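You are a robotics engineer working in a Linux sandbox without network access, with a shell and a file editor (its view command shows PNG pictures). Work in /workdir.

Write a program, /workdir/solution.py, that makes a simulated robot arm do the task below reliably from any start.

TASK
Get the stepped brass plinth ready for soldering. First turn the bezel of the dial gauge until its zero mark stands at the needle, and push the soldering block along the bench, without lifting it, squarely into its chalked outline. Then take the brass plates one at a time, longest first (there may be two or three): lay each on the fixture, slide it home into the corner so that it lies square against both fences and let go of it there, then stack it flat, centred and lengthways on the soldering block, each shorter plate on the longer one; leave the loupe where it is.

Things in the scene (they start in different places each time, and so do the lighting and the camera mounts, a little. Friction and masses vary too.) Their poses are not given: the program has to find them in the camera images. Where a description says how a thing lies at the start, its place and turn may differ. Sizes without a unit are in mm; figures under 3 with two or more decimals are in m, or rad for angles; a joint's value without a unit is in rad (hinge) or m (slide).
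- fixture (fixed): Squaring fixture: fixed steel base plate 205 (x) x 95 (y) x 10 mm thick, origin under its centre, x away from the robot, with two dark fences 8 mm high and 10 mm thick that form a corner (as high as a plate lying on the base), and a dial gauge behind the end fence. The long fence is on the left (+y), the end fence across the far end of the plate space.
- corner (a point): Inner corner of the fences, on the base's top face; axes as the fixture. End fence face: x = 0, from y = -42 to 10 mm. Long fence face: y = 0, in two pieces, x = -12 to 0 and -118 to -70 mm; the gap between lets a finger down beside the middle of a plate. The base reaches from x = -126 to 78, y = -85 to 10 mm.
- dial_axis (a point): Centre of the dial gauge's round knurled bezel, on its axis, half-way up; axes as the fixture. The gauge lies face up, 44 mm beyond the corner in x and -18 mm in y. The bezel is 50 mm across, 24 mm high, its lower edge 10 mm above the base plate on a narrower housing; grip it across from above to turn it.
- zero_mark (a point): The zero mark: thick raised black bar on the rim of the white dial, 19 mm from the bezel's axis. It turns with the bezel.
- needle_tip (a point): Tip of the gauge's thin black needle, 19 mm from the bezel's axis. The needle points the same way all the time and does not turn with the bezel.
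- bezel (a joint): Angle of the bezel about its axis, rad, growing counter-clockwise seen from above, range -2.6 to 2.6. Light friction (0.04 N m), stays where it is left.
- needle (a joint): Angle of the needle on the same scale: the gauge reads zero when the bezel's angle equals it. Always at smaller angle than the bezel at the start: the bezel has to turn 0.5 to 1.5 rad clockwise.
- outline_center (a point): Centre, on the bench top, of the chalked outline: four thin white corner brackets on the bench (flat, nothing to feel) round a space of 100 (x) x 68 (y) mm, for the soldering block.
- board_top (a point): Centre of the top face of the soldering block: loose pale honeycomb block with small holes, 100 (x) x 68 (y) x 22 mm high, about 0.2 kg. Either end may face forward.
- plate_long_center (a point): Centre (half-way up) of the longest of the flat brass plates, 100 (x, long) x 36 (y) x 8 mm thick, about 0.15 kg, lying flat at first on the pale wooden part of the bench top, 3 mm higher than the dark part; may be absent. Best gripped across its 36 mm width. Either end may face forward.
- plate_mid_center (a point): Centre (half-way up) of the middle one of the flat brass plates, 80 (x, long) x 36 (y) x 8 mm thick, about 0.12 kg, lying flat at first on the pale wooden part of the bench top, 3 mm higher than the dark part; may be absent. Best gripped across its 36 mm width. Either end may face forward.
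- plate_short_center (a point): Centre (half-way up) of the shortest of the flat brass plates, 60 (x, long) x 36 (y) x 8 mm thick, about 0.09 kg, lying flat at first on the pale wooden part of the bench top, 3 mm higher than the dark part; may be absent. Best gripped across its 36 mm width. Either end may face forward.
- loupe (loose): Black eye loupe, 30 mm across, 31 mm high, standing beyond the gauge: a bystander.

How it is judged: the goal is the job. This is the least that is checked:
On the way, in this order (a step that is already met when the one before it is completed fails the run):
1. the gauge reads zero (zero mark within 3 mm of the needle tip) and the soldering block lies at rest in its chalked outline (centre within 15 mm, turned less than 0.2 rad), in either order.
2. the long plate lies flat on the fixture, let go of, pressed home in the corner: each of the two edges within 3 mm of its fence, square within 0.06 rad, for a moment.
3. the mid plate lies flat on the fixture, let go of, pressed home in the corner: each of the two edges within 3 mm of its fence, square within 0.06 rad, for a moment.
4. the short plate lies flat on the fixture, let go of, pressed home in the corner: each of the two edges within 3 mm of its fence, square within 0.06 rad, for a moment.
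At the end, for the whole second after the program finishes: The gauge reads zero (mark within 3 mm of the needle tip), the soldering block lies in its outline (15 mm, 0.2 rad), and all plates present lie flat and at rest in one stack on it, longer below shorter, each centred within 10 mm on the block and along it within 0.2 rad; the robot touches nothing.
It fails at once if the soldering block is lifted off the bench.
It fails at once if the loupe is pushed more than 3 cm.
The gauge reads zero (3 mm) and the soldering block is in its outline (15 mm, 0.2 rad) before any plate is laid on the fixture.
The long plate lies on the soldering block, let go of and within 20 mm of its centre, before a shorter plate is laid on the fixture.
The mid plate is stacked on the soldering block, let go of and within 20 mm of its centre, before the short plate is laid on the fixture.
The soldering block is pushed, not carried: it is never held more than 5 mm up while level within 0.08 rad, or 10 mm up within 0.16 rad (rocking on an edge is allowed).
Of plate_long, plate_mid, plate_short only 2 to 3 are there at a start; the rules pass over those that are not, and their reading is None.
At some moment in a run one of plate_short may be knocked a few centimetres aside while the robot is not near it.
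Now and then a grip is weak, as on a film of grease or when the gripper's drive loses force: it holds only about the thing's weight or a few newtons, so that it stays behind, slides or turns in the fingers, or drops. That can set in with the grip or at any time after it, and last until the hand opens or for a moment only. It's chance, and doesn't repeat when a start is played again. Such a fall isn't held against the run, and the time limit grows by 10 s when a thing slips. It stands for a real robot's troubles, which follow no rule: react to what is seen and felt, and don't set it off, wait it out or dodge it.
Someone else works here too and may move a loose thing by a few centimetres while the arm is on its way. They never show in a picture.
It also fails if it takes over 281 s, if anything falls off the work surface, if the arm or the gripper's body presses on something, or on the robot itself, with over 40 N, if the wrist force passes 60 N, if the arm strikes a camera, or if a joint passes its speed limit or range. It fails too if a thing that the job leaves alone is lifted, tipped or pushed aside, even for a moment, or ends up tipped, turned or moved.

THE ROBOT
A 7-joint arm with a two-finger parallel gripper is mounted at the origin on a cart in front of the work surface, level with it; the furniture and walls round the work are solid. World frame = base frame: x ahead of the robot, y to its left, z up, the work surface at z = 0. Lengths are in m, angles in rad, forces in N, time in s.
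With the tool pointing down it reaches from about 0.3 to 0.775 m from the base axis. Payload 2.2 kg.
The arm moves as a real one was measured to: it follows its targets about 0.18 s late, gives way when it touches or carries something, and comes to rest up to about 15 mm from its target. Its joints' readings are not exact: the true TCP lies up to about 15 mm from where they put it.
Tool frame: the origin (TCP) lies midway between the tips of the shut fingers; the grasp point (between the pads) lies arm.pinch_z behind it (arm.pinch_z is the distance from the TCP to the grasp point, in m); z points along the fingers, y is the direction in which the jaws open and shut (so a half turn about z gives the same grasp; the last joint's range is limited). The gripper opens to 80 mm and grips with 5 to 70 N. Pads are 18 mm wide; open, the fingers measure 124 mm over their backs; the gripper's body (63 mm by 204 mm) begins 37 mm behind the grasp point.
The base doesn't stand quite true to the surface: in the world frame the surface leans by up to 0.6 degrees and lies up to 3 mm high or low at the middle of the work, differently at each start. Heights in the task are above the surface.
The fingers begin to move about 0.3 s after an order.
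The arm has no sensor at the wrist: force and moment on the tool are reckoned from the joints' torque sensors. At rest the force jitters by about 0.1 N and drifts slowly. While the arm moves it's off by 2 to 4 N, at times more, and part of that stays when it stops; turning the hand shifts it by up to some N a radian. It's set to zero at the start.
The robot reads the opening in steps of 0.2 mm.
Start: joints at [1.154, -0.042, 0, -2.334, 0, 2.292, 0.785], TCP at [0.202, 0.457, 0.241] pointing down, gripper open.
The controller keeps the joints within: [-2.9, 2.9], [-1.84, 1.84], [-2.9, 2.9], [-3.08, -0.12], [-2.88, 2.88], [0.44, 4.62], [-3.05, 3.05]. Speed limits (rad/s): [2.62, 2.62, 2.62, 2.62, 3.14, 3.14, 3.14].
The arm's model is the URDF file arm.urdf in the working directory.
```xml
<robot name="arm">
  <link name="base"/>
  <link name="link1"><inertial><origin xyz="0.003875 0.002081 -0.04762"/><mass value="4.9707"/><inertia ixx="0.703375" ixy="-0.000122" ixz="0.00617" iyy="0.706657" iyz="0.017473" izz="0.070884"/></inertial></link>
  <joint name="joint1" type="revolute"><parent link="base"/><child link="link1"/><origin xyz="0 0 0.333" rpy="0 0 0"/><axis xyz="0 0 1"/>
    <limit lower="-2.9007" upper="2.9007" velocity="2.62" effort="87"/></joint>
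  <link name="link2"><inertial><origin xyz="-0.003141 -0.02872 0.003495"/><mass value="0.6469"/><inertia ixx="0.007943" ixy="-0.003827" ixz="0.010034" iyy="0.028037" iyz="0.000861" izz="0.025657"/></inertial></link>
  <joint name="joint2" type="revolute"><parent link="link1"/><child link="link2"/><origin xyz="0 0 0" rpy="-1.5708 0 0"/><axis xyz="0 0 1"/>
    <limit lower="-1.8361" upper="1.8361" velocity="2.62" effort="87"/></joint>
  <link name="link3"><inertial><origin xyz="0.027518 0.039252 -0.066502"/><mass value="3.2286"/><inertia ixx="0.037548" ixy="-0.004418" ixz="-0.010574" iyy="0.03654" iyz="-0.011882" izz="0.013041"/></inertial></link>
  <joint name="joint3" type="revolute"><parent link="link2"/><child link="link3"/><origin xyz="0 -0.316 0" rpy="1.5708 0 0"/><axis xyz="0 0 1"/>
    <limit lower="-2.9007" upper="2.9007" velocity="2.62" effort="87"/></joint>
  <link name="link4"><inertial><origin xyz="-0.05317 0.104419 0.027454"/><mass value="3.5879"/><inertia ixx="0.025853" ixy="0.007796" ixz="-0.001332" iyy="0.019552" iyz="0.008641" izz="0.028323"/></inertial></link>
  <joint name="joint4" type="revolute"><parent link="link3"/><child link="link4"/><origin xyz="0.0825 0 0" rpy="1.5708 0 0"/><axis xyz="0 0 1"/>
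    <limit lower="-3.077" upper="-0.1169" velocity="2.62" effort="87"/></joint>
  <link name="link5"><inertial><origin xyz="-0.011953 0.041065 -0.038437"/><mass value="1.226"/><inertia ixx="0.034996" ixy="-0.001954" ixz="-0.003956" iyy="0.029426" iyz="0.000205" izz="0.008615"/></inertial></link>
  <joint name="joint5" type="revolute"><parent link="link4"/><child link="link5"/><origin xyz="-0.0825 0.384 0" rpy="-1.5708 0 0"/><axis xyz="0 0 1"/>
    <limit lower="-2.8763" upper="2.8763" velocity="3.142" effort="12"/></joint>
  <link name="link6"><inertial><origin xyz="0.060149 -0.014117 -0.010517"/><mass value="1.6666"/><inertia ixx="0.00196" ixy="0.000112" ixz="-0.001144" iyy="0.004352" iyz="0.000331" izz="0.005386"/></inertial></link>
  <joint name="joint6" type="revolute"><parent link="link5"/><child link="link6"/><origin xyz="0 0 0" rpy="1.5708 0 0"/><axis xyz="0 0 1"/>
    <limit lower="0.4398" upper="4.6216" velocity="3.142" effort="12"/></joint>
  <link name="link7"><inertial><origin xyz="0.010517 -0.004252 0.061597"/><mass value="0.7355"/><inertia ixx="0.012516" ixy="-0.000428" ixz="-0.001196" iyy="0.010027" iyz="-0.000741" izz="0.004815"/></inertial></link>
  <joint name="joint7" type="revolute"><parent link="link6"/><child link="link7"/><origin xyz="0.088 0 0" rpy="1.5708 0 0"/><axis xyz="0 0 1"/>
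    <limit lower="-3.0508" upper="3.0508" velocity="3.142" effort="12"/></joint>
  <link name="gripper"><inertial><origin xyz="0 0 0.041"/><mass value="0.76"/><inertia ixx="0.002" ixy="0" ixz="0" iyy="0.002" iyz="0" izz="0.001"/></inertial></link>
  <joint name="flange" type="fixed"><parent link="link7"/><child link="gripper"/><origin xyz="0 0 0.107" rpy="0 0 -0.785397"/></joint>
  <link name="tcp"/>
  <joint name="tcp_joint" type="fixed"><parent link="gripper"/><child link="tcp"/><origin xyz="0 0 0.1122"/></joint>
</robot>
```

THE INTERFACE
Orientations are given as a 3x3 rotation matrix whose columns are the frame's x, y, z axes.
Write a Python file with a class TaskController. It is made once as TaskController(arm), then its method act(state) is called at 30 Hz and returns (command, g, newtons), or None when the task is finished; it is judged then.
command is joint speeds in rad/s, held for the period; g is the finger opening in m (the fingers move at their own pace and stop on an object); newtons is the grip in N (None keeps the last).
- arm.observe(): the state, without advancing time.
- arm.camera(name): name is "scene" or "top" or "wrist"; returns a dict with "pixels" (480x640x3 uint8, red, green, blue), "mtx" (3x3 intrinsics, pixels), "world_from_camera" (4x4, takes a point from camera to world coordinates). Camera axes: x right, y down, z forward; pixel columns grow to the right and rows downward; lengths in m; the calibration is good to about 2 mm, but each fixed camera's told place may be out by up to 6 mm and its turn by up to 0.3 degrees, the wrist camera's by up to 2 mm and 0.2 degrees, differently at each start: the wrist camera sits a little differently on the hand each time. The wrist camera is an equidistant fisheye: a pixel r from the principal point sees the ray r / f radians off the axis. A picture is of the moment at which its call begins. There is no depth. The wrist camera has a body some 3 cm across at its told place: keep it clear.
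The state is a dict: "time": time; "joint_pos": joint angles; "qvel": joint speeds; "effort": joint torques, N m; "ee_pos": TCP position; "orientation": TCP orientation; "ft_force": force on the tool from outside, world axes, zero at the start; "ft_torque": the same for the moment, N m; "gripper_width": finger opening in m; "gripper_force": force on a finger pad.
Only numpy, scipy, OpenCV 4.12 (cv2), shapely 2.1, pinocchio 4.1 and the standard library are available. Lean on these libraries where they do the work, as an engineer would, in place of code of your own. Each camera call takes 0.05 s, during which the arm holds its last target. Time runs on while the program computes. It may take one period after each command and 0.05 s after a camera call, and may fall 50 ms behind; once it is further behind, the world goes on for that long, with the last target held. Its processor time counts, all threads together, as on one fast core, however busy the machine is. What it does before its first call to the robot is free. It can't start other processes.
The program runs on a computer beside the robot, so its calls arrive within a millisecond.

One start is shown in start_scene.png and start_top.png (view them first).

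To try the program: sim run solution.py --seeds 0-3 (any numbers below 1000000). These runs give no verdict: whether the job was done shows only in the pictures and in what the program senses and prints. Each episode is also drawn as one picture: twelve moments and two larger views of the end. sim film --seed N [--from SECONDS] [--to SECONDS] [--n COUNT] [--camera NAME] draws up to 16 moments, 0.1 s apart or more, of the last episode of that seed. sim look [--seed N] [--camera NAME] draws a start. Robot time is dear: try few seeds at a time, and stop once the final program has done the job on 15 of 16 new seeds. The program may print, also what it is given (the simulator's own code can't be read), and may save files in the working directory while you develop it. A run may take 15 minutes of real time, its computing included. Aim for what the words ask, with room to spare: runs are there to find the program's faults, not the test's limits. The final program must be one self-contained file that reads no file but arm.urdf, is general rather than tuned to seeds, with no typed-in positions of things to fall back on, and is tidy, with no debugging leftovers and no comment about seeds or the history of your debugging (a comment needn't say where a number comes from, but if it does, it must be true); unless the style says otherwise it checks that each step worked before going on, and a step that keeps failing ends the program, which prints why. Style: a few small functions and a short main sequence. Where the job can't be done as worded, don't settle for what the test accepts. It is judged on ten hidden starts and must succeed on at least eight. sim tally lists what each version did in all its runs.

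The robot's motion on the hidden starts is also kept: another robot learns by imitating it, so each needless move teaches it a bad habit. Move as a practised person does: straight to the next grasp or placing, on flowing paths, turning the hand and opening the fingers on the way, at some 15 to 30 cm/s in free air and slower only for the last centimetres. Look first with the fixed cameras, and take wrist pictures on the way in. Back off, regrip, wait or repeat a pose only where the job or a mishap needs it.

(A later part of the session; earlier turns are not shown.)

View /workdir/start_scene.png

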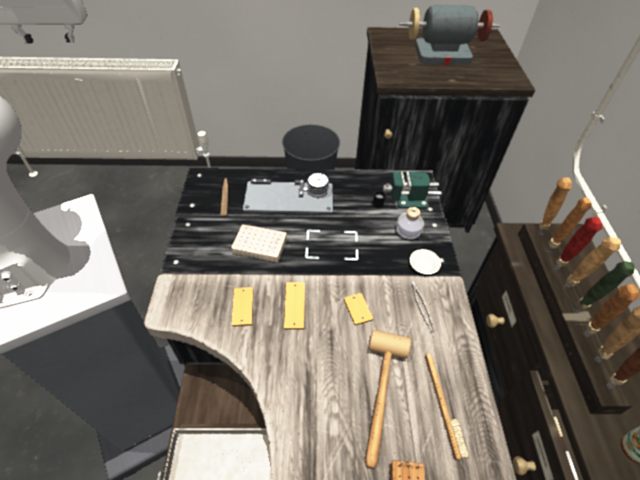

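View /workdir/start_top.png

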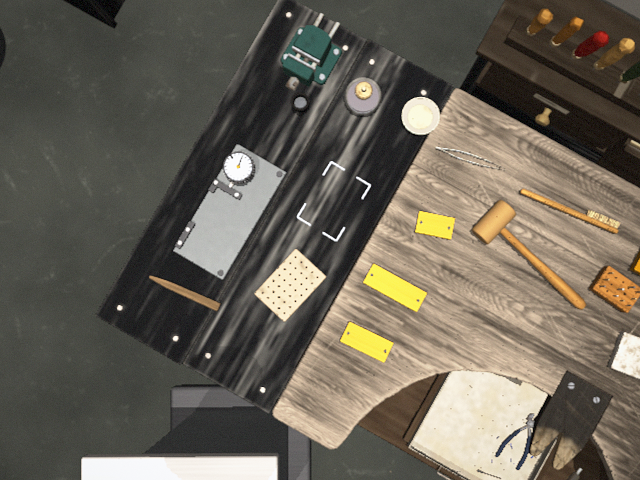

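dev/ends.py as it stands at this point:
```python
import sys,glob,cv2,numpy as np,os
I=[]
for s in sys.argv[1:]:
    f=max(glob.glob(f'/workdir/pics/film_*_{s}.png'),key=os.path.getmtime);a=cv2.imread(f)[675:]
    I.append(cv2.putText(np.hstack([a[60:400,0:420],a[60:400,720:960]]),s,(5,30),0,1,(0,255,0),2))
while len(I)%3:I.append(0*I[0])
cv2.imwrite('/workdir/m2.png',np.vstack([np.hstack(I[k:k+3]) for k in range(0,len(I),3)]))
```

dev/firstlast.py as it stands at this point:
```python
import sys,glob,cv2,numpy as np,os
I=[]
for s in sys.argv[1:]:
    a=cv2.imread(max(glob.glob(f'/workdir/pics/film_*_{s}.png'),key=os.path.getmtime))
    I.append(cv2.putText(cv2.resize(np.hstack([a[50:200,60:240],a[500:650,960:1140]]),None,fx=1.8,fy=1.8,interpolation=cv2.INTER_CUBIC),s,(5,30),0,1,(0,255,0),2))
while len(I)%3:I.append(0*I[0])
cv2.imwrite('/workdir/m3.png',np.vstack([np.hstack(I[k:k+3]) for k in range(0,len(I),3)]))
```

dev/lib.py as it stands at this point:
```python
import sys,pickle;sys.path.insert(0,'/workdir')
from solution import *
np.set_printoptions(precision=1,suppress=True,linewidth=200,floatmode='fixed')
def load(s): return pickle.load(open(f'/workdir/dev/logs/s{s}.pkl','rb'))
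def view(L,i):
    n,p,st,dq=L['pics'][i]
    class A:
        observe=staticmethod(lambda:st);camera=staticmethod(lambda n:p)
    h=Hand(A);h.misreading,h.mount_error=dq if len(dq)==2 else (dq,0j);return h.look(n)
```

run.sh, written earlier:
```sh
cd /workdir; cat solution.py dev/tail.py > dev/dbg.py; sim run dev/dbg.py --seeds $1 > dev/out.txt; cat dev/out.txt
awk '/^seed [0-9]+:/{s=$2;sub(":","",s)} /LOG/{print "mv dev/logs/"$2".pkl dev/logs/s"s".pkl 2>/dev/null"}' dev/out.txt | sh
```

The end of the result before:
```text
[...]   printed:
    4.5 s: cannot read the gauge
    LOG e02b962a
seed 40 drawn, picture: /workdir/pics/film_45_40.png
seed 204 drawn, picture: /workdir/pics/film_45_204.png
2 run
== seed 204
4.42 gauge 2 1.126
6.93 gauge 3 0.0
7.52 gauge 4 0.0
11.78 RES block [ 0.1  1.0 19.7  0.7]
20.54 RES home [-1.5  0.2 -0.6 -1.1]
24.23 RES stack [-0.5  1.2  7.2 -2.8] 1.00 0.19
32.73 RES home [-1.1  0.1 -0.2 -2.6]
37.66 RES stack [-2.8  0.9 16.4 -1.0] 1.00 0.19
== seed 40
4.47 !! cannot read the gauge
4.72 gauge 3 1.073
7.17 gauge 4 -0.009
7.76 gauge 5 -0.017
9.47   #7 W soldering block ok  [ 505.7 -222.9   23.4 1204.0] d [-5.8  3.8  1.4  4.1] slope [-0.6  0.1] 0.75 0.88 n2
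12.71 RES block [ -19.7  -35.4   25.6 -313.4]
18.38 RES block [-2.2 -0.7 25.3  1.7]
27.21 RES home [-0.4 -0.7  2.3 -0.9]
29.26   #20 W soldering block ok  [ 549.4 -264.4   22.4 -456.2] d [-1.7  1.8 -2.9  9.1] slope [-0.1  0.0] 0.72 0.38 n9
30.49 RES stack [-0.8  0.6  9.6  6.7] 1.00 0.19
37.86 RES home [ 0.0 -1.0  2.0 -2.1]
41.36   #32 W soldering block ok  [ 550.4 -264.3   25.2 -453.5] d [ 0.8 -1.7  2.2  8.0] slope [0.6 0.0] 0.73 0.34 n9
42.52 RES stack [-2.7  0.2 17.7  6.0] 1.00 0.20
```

```bash
cd /workdir; cat > dev/final.sh <<'E'
cd /workdir; sim run solution.py --seeds $1-$2 | grep -v drawn | tee -a dev/final.txt
S=$(for s in $(seq $1 $2); do ls pics/film_*_$s.png >/dev/null 2>&1 && echo $s; done); python3 dev/ends.py $S; python3 dev/firstlast.py $S
E
md5sum solution.py; sh dev/final.sh 301 306
```

View /workdir/m2.png

View /workdir/m3.png

```text
1bed4d85d910410fb8f47a12efc522bd  solution.py
seed 301: ran (52.11 s, 0.86 s of it while the program computed)
  peaks (forces smoothed over 0.04 s; joint_speed as a share of its limit): {'wrist_N': 13.27, 'joint_speed': 0.56}; upsets: ['solder_board was moved 23 mm at 2.8 s']
  printed:
    4.2 s: cannot read the gauge
seed 302: ran (58.25 s, 0.68 s of it while the program computed)
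  peaks (forces smoothed over 0.04 s; joint_speed as a share of its limit): {'wrist_N': 14.71, 'joint_speed': 0.64}; upsets: ['solder_board was moved 35 mm at 3.0 s']
seed 303: ran (60.81 s, 0.89 s of it while the program computed)
  peaks (forces smoothed over 0.04 s; joint_speed as a share of its limit): {'wrist_N': 19.45, 'joint_speed': 0.55}
  printed:
    20.4 s: the long plate does not lie home in the corner
    22.7 s: the long plate does not lie home in the corner
    26.9 s: lost sight of the soldering block
    37.1 s: the mid plate does not lie home in the corner
    39.4 s: the mid plate does not lie home in the corner
    52.7 s: the short plate does not lie home in the corner
    56.9 s: lost sight of the soldering block
seed 304: ran (38.43 s, 0.68 s of it while the program computed)
  peaks (forces smoothed over 0.04 s; joint_speed as a share of its limit): {'wrist_N': 12.74, 'joint_speed': 0.57}
seed 305: ran (9.07 s, 0.84 s of it while the program computed)
  peaks (forces smoothed over 0.04 s; joint_speed as a share of its limit): {'wrist_N': 10.83, 'joint_speed': 0.49}; upsets: ['solder_board was moved 32 mm at 2.6 s']
  printed:
    Stopped: there is no clear way to push the block into its outline
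seed 306: ran (47.77 s, 0.7 s of it while the program computed)
  peaks (forces smoothed over 0.04 s; joint_speed as a share of its limit): {'wrist_N': 14.03, 'joint_speed': 0.61}; upsets: ['solder_board was moved 31 mm at 2.8 s']
6 run
```

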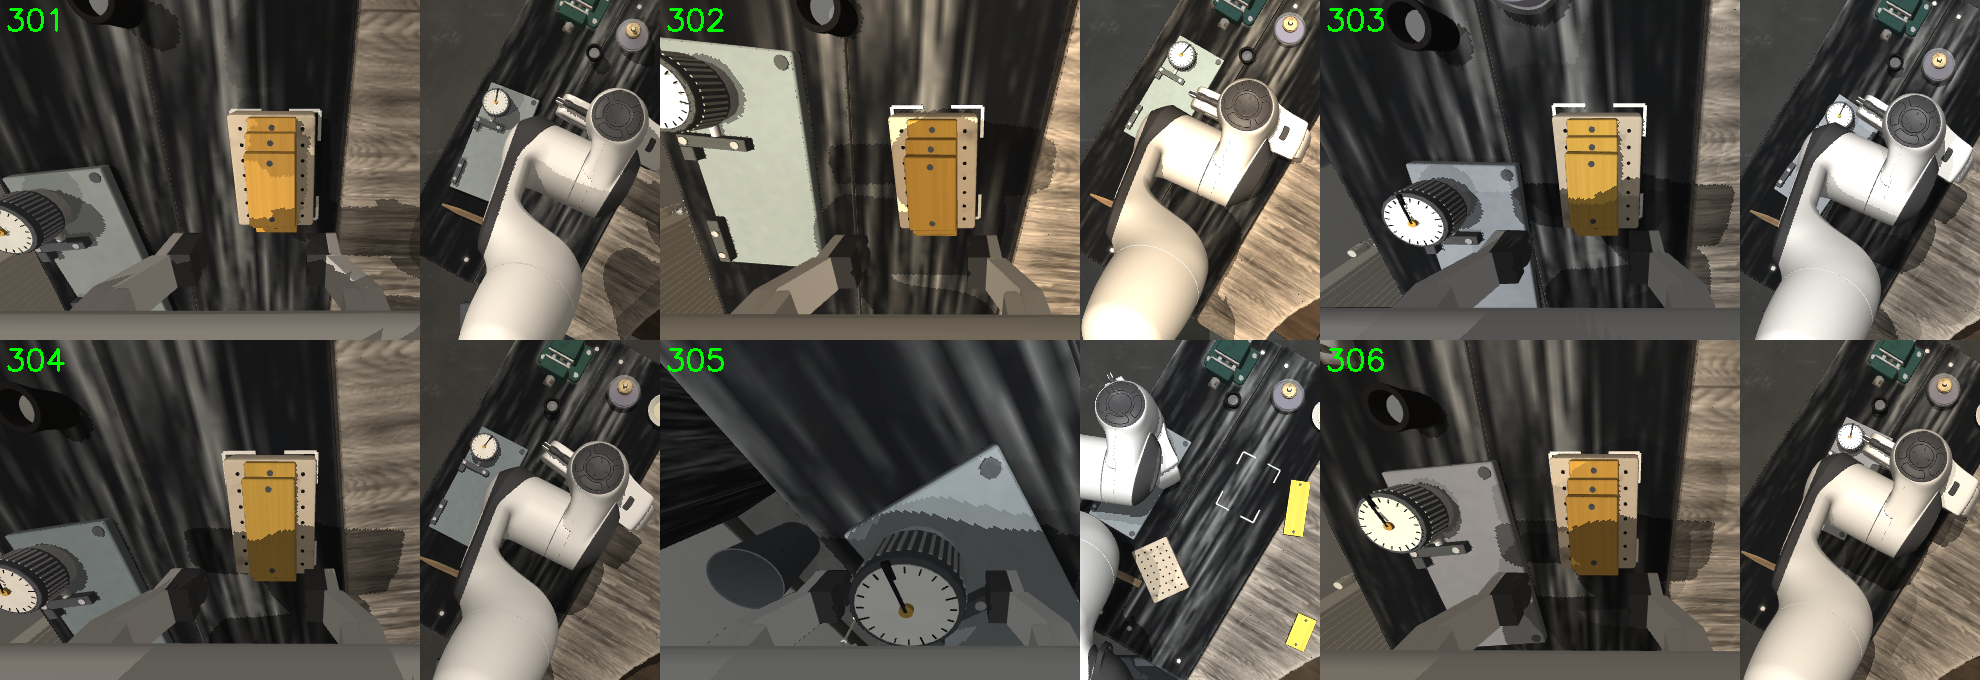

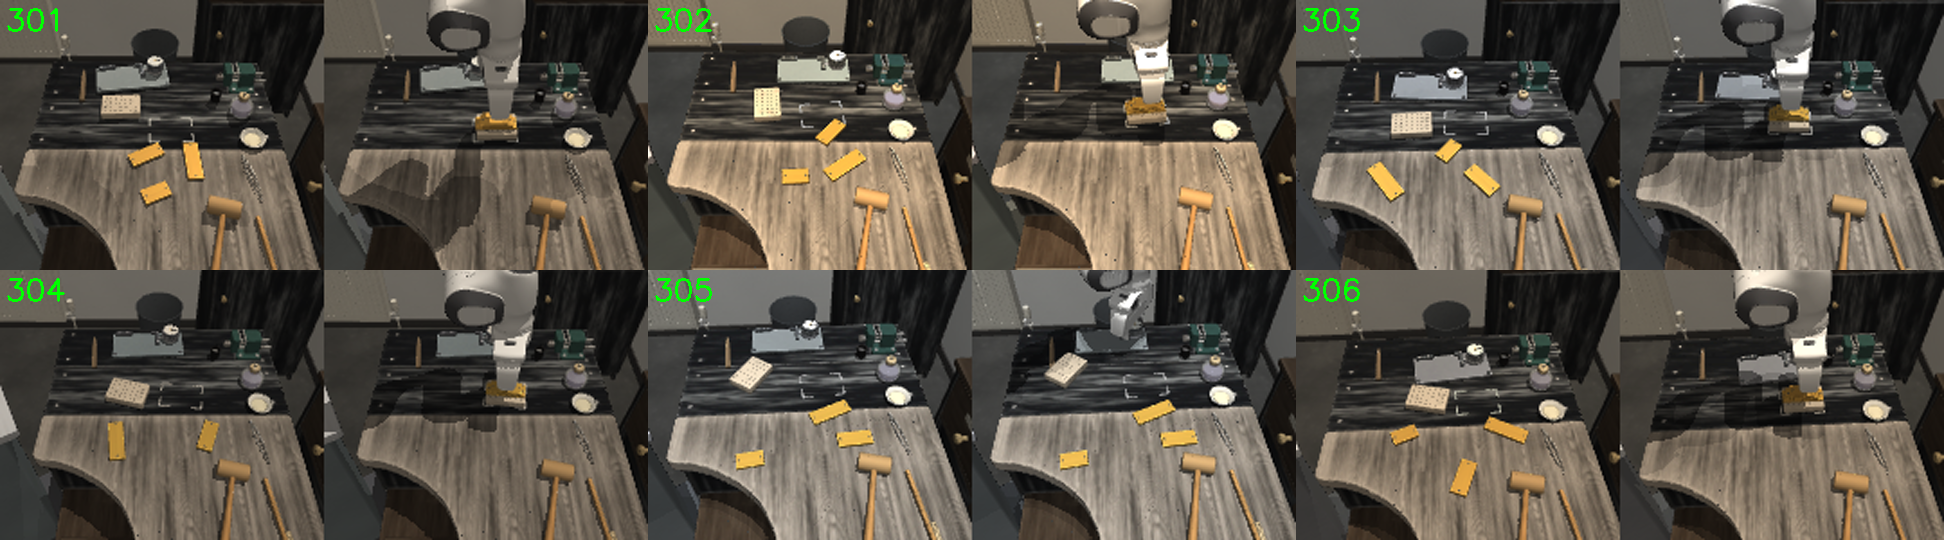

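```bash
cd /workdir; sh dev/run.sh 303,305; python3 dev/show.py 303 ev 3 30;python3 dev/show.py 303 res | grep RES; python3 dev/show.py 303 t 18 20.5 3; python3 dev/show.py 305 ev 5 10
python3 - <<'E'
import sys;sys.path.insert(0,'dev')
from lib import *
L=load(305);b=Bench(view(L,0));print([p[0] for p in L['pics']]);i=[k for k,p in enumerate(L['pics']) if p[0]=='top'][-1];v=view(L,i);im=L['pics'][i][1]['pixels'][...,::-1].copy()
im=cv2.resize(im,None,fx=3,fy=3,interpolation=cv2.INTER_CUBIC)
for g,c in((b.clutter,(0,0,255)),(b.pale,(255,0,0)),(footprint(b.fixture.pose,FIXTURE_SIZE),(0,255,0))):
  for p in shapely.get_parts(g):
    xy=np.array(p.exterior.coords);cv2.polylines(im,[np.int32((3*v.project(np.c_[xy,0*xy[:,0]])+1).round())],True,c,1)
sc=cv2.resize(L['pics'][-2][1]['pixels'][130:330,130:330,::-1],(900,900),interpolation=cv2.INTER_CUBIC)
cv2.imwrite('m.png',np.hstack([im[350:1250,250:1250],sc]))
E
```

View /workdir/m.png

```text
seed 303: ran (58.29 s, 0.84 s of it while the program computed)
  peaks (forces smoothed over 0.04 s; joint_speed as a share of its limit): {'wrist_N': 19.36, 'joint_speed': 0.55}
  printed:
    20.4 s: the long plate does not lie home in the corner
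    22.7 s: the long plate does not lie home in the corner
    36.7 s: the mid plate does not lie home in the corner
    LOG 1bba04a0
    50.1 s: the short plate does not lie home in the corner
    54.3 s: lost sight of the soldering block
    LOG 1bba04a0
seed 305: ran (9.21 s, 0.88 s of it while the program computed)
  peaks (forces smoothed over 0.04 s; joint_speed as a share of its limit): {'wrist_N': 10.42, 'joint_speed': 0.49}; upsets: ['solder_board was moved 32 mm at 2.6 s']
  printed:
    Stopped: there is no clear way to push the block into its outline
    LOG c7fb2f7a
seed 303 drawn, picture: /workdir/pics/film_53_303.png
seed 305 drawn, picture: /workdir/pics/film_53_305.png
2 run
== seed 303
3.76   #1 W fixture         ok  [ 549.6  -98.5   13.8 -583.1] d [ 2.2 -7.8  3.8 13.8] slope [ 22.4 -19.1] 0.89 1.00 n3
3.76 >> zero_gauge
4.34   #2 W dial            ok  [ 615.3 -112.5   45.4 -596.8] d [1.1 0.0 1.4 0.0] slope [-0.3  0.4] 0.84 1.00 n9
4.34 gauge 2 0.628
6.39   #3 W dial            ok  [ 612.8 -111.2   43.4 -596.8] d [-2.6  1.3 -1.9 -0.0] slope [-0.0 -0.0] 0.91 0.34 n9
6.39 gauge 3 0.009
6.97   #4 W dial            ok  [ 615.1 -112.2   43.1 -596.8] d [ 2.4 -1.0 -0.4 -0.0] slope [0.0 0.2] 0.94 0.53 n9
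6.97 gauge 4 0.009
6.97 RES mount (-1.4-4.5j)
6.97   #5 T soldering block ok  [ 439.0 -189.8   22.0 -493.6] d [-0.0  0.0  0.0 -0.5] slope [0.0 0.0] 1.00 1.00 n4
6.97   #5 T long plate      ok  [  316.3  -298.7    11.0 -1453.0] d [-0.1  0.0  0.0 -3.6] slope [0.0 0.0] 1.00 1.00 n4
6.97   #5 T mid plate       ok  [  496.8  -409.4    11.0 -1381.8] d [ 0.1 -0.2  0.0 -0.5] slope [0.0 0.0] 1.00 1.00 n4
6.97   #5 T short plate     ok  [ 476.7 -302.9   11.0  358.2] d [ 0.0 -0.0  0.0  0.7] slope [0.0 0.0] 1.00 1.00 n4
6.97 >> push
6.97 plan 0 [ 439.0 -189.8   22.0 -493.6] [ 562.7 -246.1   22.0 -576.2] goal [ 562.7 -246.1   22.0 -576.2]
8.74   #6 W soldering block ok  [ 441.1 -192.6   21.3 -493.3] d [ 2.1 -2.7 -0.7  0.2] slope [0.2 0.1] 0.79 0.88 n2
9.12   #7 W soldering block ok  [ 441.7 -192.3   19.0 -492.6] d [ 0.6  0.3 -2.3  0.8] slope [ 0.1 -0.3] 0.99 0.79 n2
12.04   #8 W soldering block ok  [ 563.2 -246.9   19.9 -575.6] d [ 0.5 -0.8  0.9  0.6] slope [-0.4 -1.1] 0.94 0.66 n2
12.04 RES block [ 0.9 -0.4 19.9  0.6]
12.04 >> square_plate long plate
12.04   #9 T long plate      ok  [  316.3  -298.7    11.0 -1449.8] d [-0.0 -0.0  0.0  3.2] slope [0.0 0.0] 1.00 1.00 n4
13.61   #10 W long plate      ok  [  317.0  -308.8    14.4 -1453.1] d [  0.8 -10.1   3.4  -3.2] slope [ 16.8 -34.9] 0.92 0.80 n2
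13.99   #11 W long plate      ok  [  317.4  -308.0    10.6 -1449.1] d [ 0.4  0.7 -3.9  4.0] slope [-18.9  -6.0] 0.95 0.80 n2
17.44   #12 W long plate      ok  [ 525.2  -62.5   91.2 -616.1] d [ 1.6  3.1 -1.0 -1.8] slope [-0.2 11.6] 1.00 0.24 n2
17.44   #12 W fixture         ok  [ 551.6  -91.0   11.1 -596.9] d [ 4.3 -0.3  1.1 -0.1] slope [0.0 0.1] 0.98 0.49 n9
17.79   #13 W long plate      ok  [ 532.0  -57.9   79.2 -599.8] d [ 2.0  3.0 -0.1 -3.1] slope [-3.4 11.4] 1.00 0.24 n2
17.79   #13 W fixture         ok  [ 551.4  -91.2    8.9 -596.3] d [-0.2 -0.3 -2.2  0.6] slope [-0.4 -0.3] 0.94 0.49 n9
20.38   #14 W long plate      ok  [ 537.8  -58.7   16.2 -593.3] d [ 1.1  2.8 -0.7  3.0] slope [-15.8  -0.0] 1.00 0.35 n2
20.38 !! the long plate does not lie home in the corner
20.38 RES home [-3.1 -0.2 -0.7  3.0]
20.38 >> square_plate long plate
22.66   #15 W long plate      ok  [ 538.2  -58.9   16.0 -592.8] d [ 1.5  2.5 -0.6  3.5] slope [-11.4   3.8] 1.00 0.34 n2
22.66 !! the long plate does not lie home in the corner
22.66 RES home [-2.8 -0.2 -0.9  3.6]
22.66 >> square_plate long plate
24.94   #16 W long plate      ok  [ 538.5  -59.2   16.0 -595.7] d [ 1.7  2.4 -0.4  0.5] slope [-9.0 -6.7] 1.00 0.34 n2
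24.94 RES home [-2.3 -0.2 -0.9  0.6]
24.94 >> stack_plate long plate
26.93   #17 W long plate      ok  [ 563.1 -231.7   91.6 -573.4] d [2.1 2.7 0.1 4.8] slope [ 6.2 14.6] 1.00 0.24 n2
26.93   #17 W soldering block ok  [ 562.8 -248.4   23.1 -572.7] d [-0.5 -1.5  3.2  2.9] slope [ 0.5 -0.0] 0.65 0.39 n9
27.24   #18 W long plate      ok  [ 564.4 -244.3   83.6 -569.8] d [1.9 2.9 0.1 4.7] slope [-4.6 13.3] 1.00 0.24 n2
27.24   #18 W soldering block ok  [ 561.1 -246.7   20.4 -573.5] d [-1.7  1.7 -2.7 -0.9] slope [-0.0  0.0] 0.88 0.31 n9
28.52   #19 W long plate      ok  [ 562.6 -244.5   29.0 -567.8] d [ 1.9  2.9 -0.3  5.3] slope [0.0 0.0] 1.00 0.19 n2
28.52 RES stack [0.1 2.7 8.6 5.8] 1.00 0.19
28.52 >> square_plate mid plate
28.52   #20 T mid plate       ok  [  496.8  -409.4    11.0 -1382.9] d [-0.0 -0.0  0.0 -1.1] slope [0.0 0.0] 1.00 1.00 n4
29.93   #21 W mid plate       ok  [  497.1  -416.9    12.0 -1385.7] d [ 0.4 -7.5  1.0 -2.8] slope [-20.2 -29.1] 0.94 0.80 n2
12.04 RES block [ 0.9 -0.4 19.9  0.6]
20.38 RES home [-3.1 -0.2 -0.7  3.0]
22.66 RES home [-2.8 -0.2 -0.9  3.6]
24.94 RES home [-2.3 -0.2 -0.9  0.6]
28.52 RES stack [0.1 2.7 8.6 5.8] 1.00 0.19
36.73 RES home [-2.9  0.1 -0.8  0.5]
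39.04 RES home [-2.3  0.0 -0.8  1.0]
42.19 RES stack [-1.7  3.0 15.8 -2.7] 1.00 0.17
50.06 RES home [-2.6  0.2 -0.0 -5.3]
52.34 RES home [ -1.7   0.5   0.0 -15.2]
54.29 RES stack [15.8 -0.6  3.4 -6.4] 0.52 0.59
56.14 RES stack [ -1.3   3.1  23.7 -17.6] 1.00 0.17
18.07 [ 533.7  -61.8   30.8 -596.7] err [0.1 0.6 1.6 0.1] F [-4.1 -3.8  0.3] w 35.5 f 40.0 o 0
18.18 [ 533.0  -61.8   18.9 -596.7] err [-0.5  0.5 -0.0 -0.2] F [-4.3 -4.2 -0.8] w 35.5 f 40.0 o 0
18.27 [ 532.5  -61.7   13.4 -596.7] err [-1.0  0.3 -1.3 -0.3] F [-3.8 -3.6 -0.8] w 35.5 f 40.0 o 0
18.38 [ 532.9  -61.8   12.9 -596.7] err [-0.7  0.5 -0.2 -0.3] F [-3.8 -3.7  0.5] w 35.5 f 40.0 o 0
18.48 [ 532.7  -61.7   12.5 -596.7] err [-0.9  0.4  0.8 -0.3] F [-4.0 -3.7  0.9] w 35.5 f 40.0 o 0
18.57 [ 532.8  -61.7   11.1 -596.7] err [-0.7  0.4  0.4 -0.3] F [-4.5 -3.6  0.9] w 35.5 f 40.0 o 0
18.68 [ 533.1  -61.8   10.0 -596.7] err [-0.4  0.6  1.1 -0.3] F [-5.3 -4.1  2.3] w 35.5 f 40.0 o 0
18.77 [ 533.2  -61.8   10.0 -596.7] err [-0.4  0.6  1.6 -0.3] F [-5.1 -4.1  3.8] w 35.5 f 40.0 o 0
18.88 [ 533.4  -61.8   10.1 -596.7] err [-0.6  0.3  0.8 -0.4] F [-4.2 -3.4  1.0] w 35.5 f 40.0 o 0
18.98 [ 535.4  -62.1   10.2 -596.7] err [-0.1 -0.0 -0.3 -0.4] F [-4.0 -3.0  0.0] w 35.5 f 40.0 o 0
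19.07 [ 536.8  -62.2   10.1 -596.6] err [-0.8 -1.3 -0.3 -0.3] F [-5.9 -5.6  2.1] w 35.5 f 40.0 o 0
19.18 [ 537.0  -62.2   10.2 -596.6] err [-2.7 -3.3 -0.2 -0.3] F [-8.9 -7.5  3.0] w 35.5 f 40.0 o 0
19.27 [ 537.2  -62.2   10.3 -596.6] err [-4.1 -4.8 -0.2 -0.3] F [-10.4  -9.8   3.3] w 35.5 f 40.0 o 0
19.38 [ 537.4  -62.2   10.4 -596.5] err [-4.6 -5.3 -0.1 -0.2] F [-13.5 -13.1   4.9] w 35.5 f 40.0 o 0
19.48 [ 537.6  -62.2   10.4 -596.4] err [-4.5 -5.2 -0.0 -0.1] F [-15.4 -15.6   4.7] w 35.5 f 40.0 o 0
19.57 [ 537.7  -62.2   10.5 -596.4] err [-4.5 -5.2  0.0 -0.1] F [-16.3 -16.7   4.8] w 35.5 f 40.0 o 0
19.68 [ 537.7  -62.1   10.5 -596.3] err [-4.5 -5.1  0.0 -0.0] F [-16.3 -16.9   4.9] w 35.5 f 40.0 o 0
19.77 [ 537.7  -62.1   10.5 -596.3] err [-4.5 -5.1  0.0 -0.0] F [-16.4 -17.5   5.2] w 35.5 f 40.0 o 50
19.88 [ 537.2  -62.3   10.1 -596.6] err [-4.5 -5.1 -0.3 -0.3] F [-11.0 -10.1   9.2] w 35.5 f 40.0 o 50
19.98 [ 537.0  -62.2   10.1 -596.6] err [-2.3 -2.5 -0.4 -0.3] F [-5.2 -6.9  3.4] w 35.5 f 40.0 o 50
20.07 [ 537.2  -62.0    9.9 -596.2] err [-0.4 -0.2 -0.5  0.1] F [-4.9 -3.6  1.3] w 38.9 f 0.0 o 50
20.18 [ 537.3  -61.4    9.9 -594.9] err [-0.7  0.4 -0.6  1.4] F [-4.9 -4.0  1.3] w 47.4 f 0.0 o 50
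20.27 [ 537.3  -61.3    9.9 -594.8] err [-0.7  0.5 -0.6  1.5] F [-4.8 -4.0  1.2] w 49.6 f 0.0 o 50
20.38 [ 537.3  -61.3    9.9 -594.8] err [-0.8  0.5 -0.6  1.5] F [-4.6 -4.0  1.1] w 49.9 f 0.0 o 0
== seed 305
6.87   #3 W dial            ok  [ 651.8  -65.0   45.8 -508.9] d [0.5 3.4 2.1 0.0] slope [0.0 0.2] 0.90 0.31 n9
6.87 gauge 3 -0.026
7.45   #4 W dial            ok  [ 651.4  -67.5   45.3 -508.9] d [-0.4 -2.5 -0.5  0.0] slope [0.2 0.3] 0.93 0.47 n9
7.45 gauge 4 -0.035
7.45 RES mount (-2.8-0.7j)
7.45   #5 T soldering block ok  [418.8 -95.4  22.0 447.6] d [-12.6  29.3   0.0  -0.5] slope [0.0 0.0] 0.99 1.00 n4
7.45   #5 T long plate      ok  [ 532.6 -336.0   11.0 -131.3] d [0.0 0.0 0.0 0.4] slope [0.0 0.0] 1.00 1.00 n4
7.45   #5 T mid plate       ok  [ 535.0 -427.7   11.0 -453.0] d [ 0.0 -0.1  0.0  0.5] slope [0.0 0.0] 1.00 1.00 n4
7.45   #5 T short plate     ok  [ 312.4 -345.9   11.0 -392.6] d [-0.0 -0.1  0.0  0.1] slope [0.0 0.0] 1.00 1.00 n4
7.45 >> push
7.45 RES block [-203.9   68.8   22.0  910.0]
['top', 'wrist', 'wrist', 'wrist', 'wrist', 'top', 'scene', 'wrist']
```

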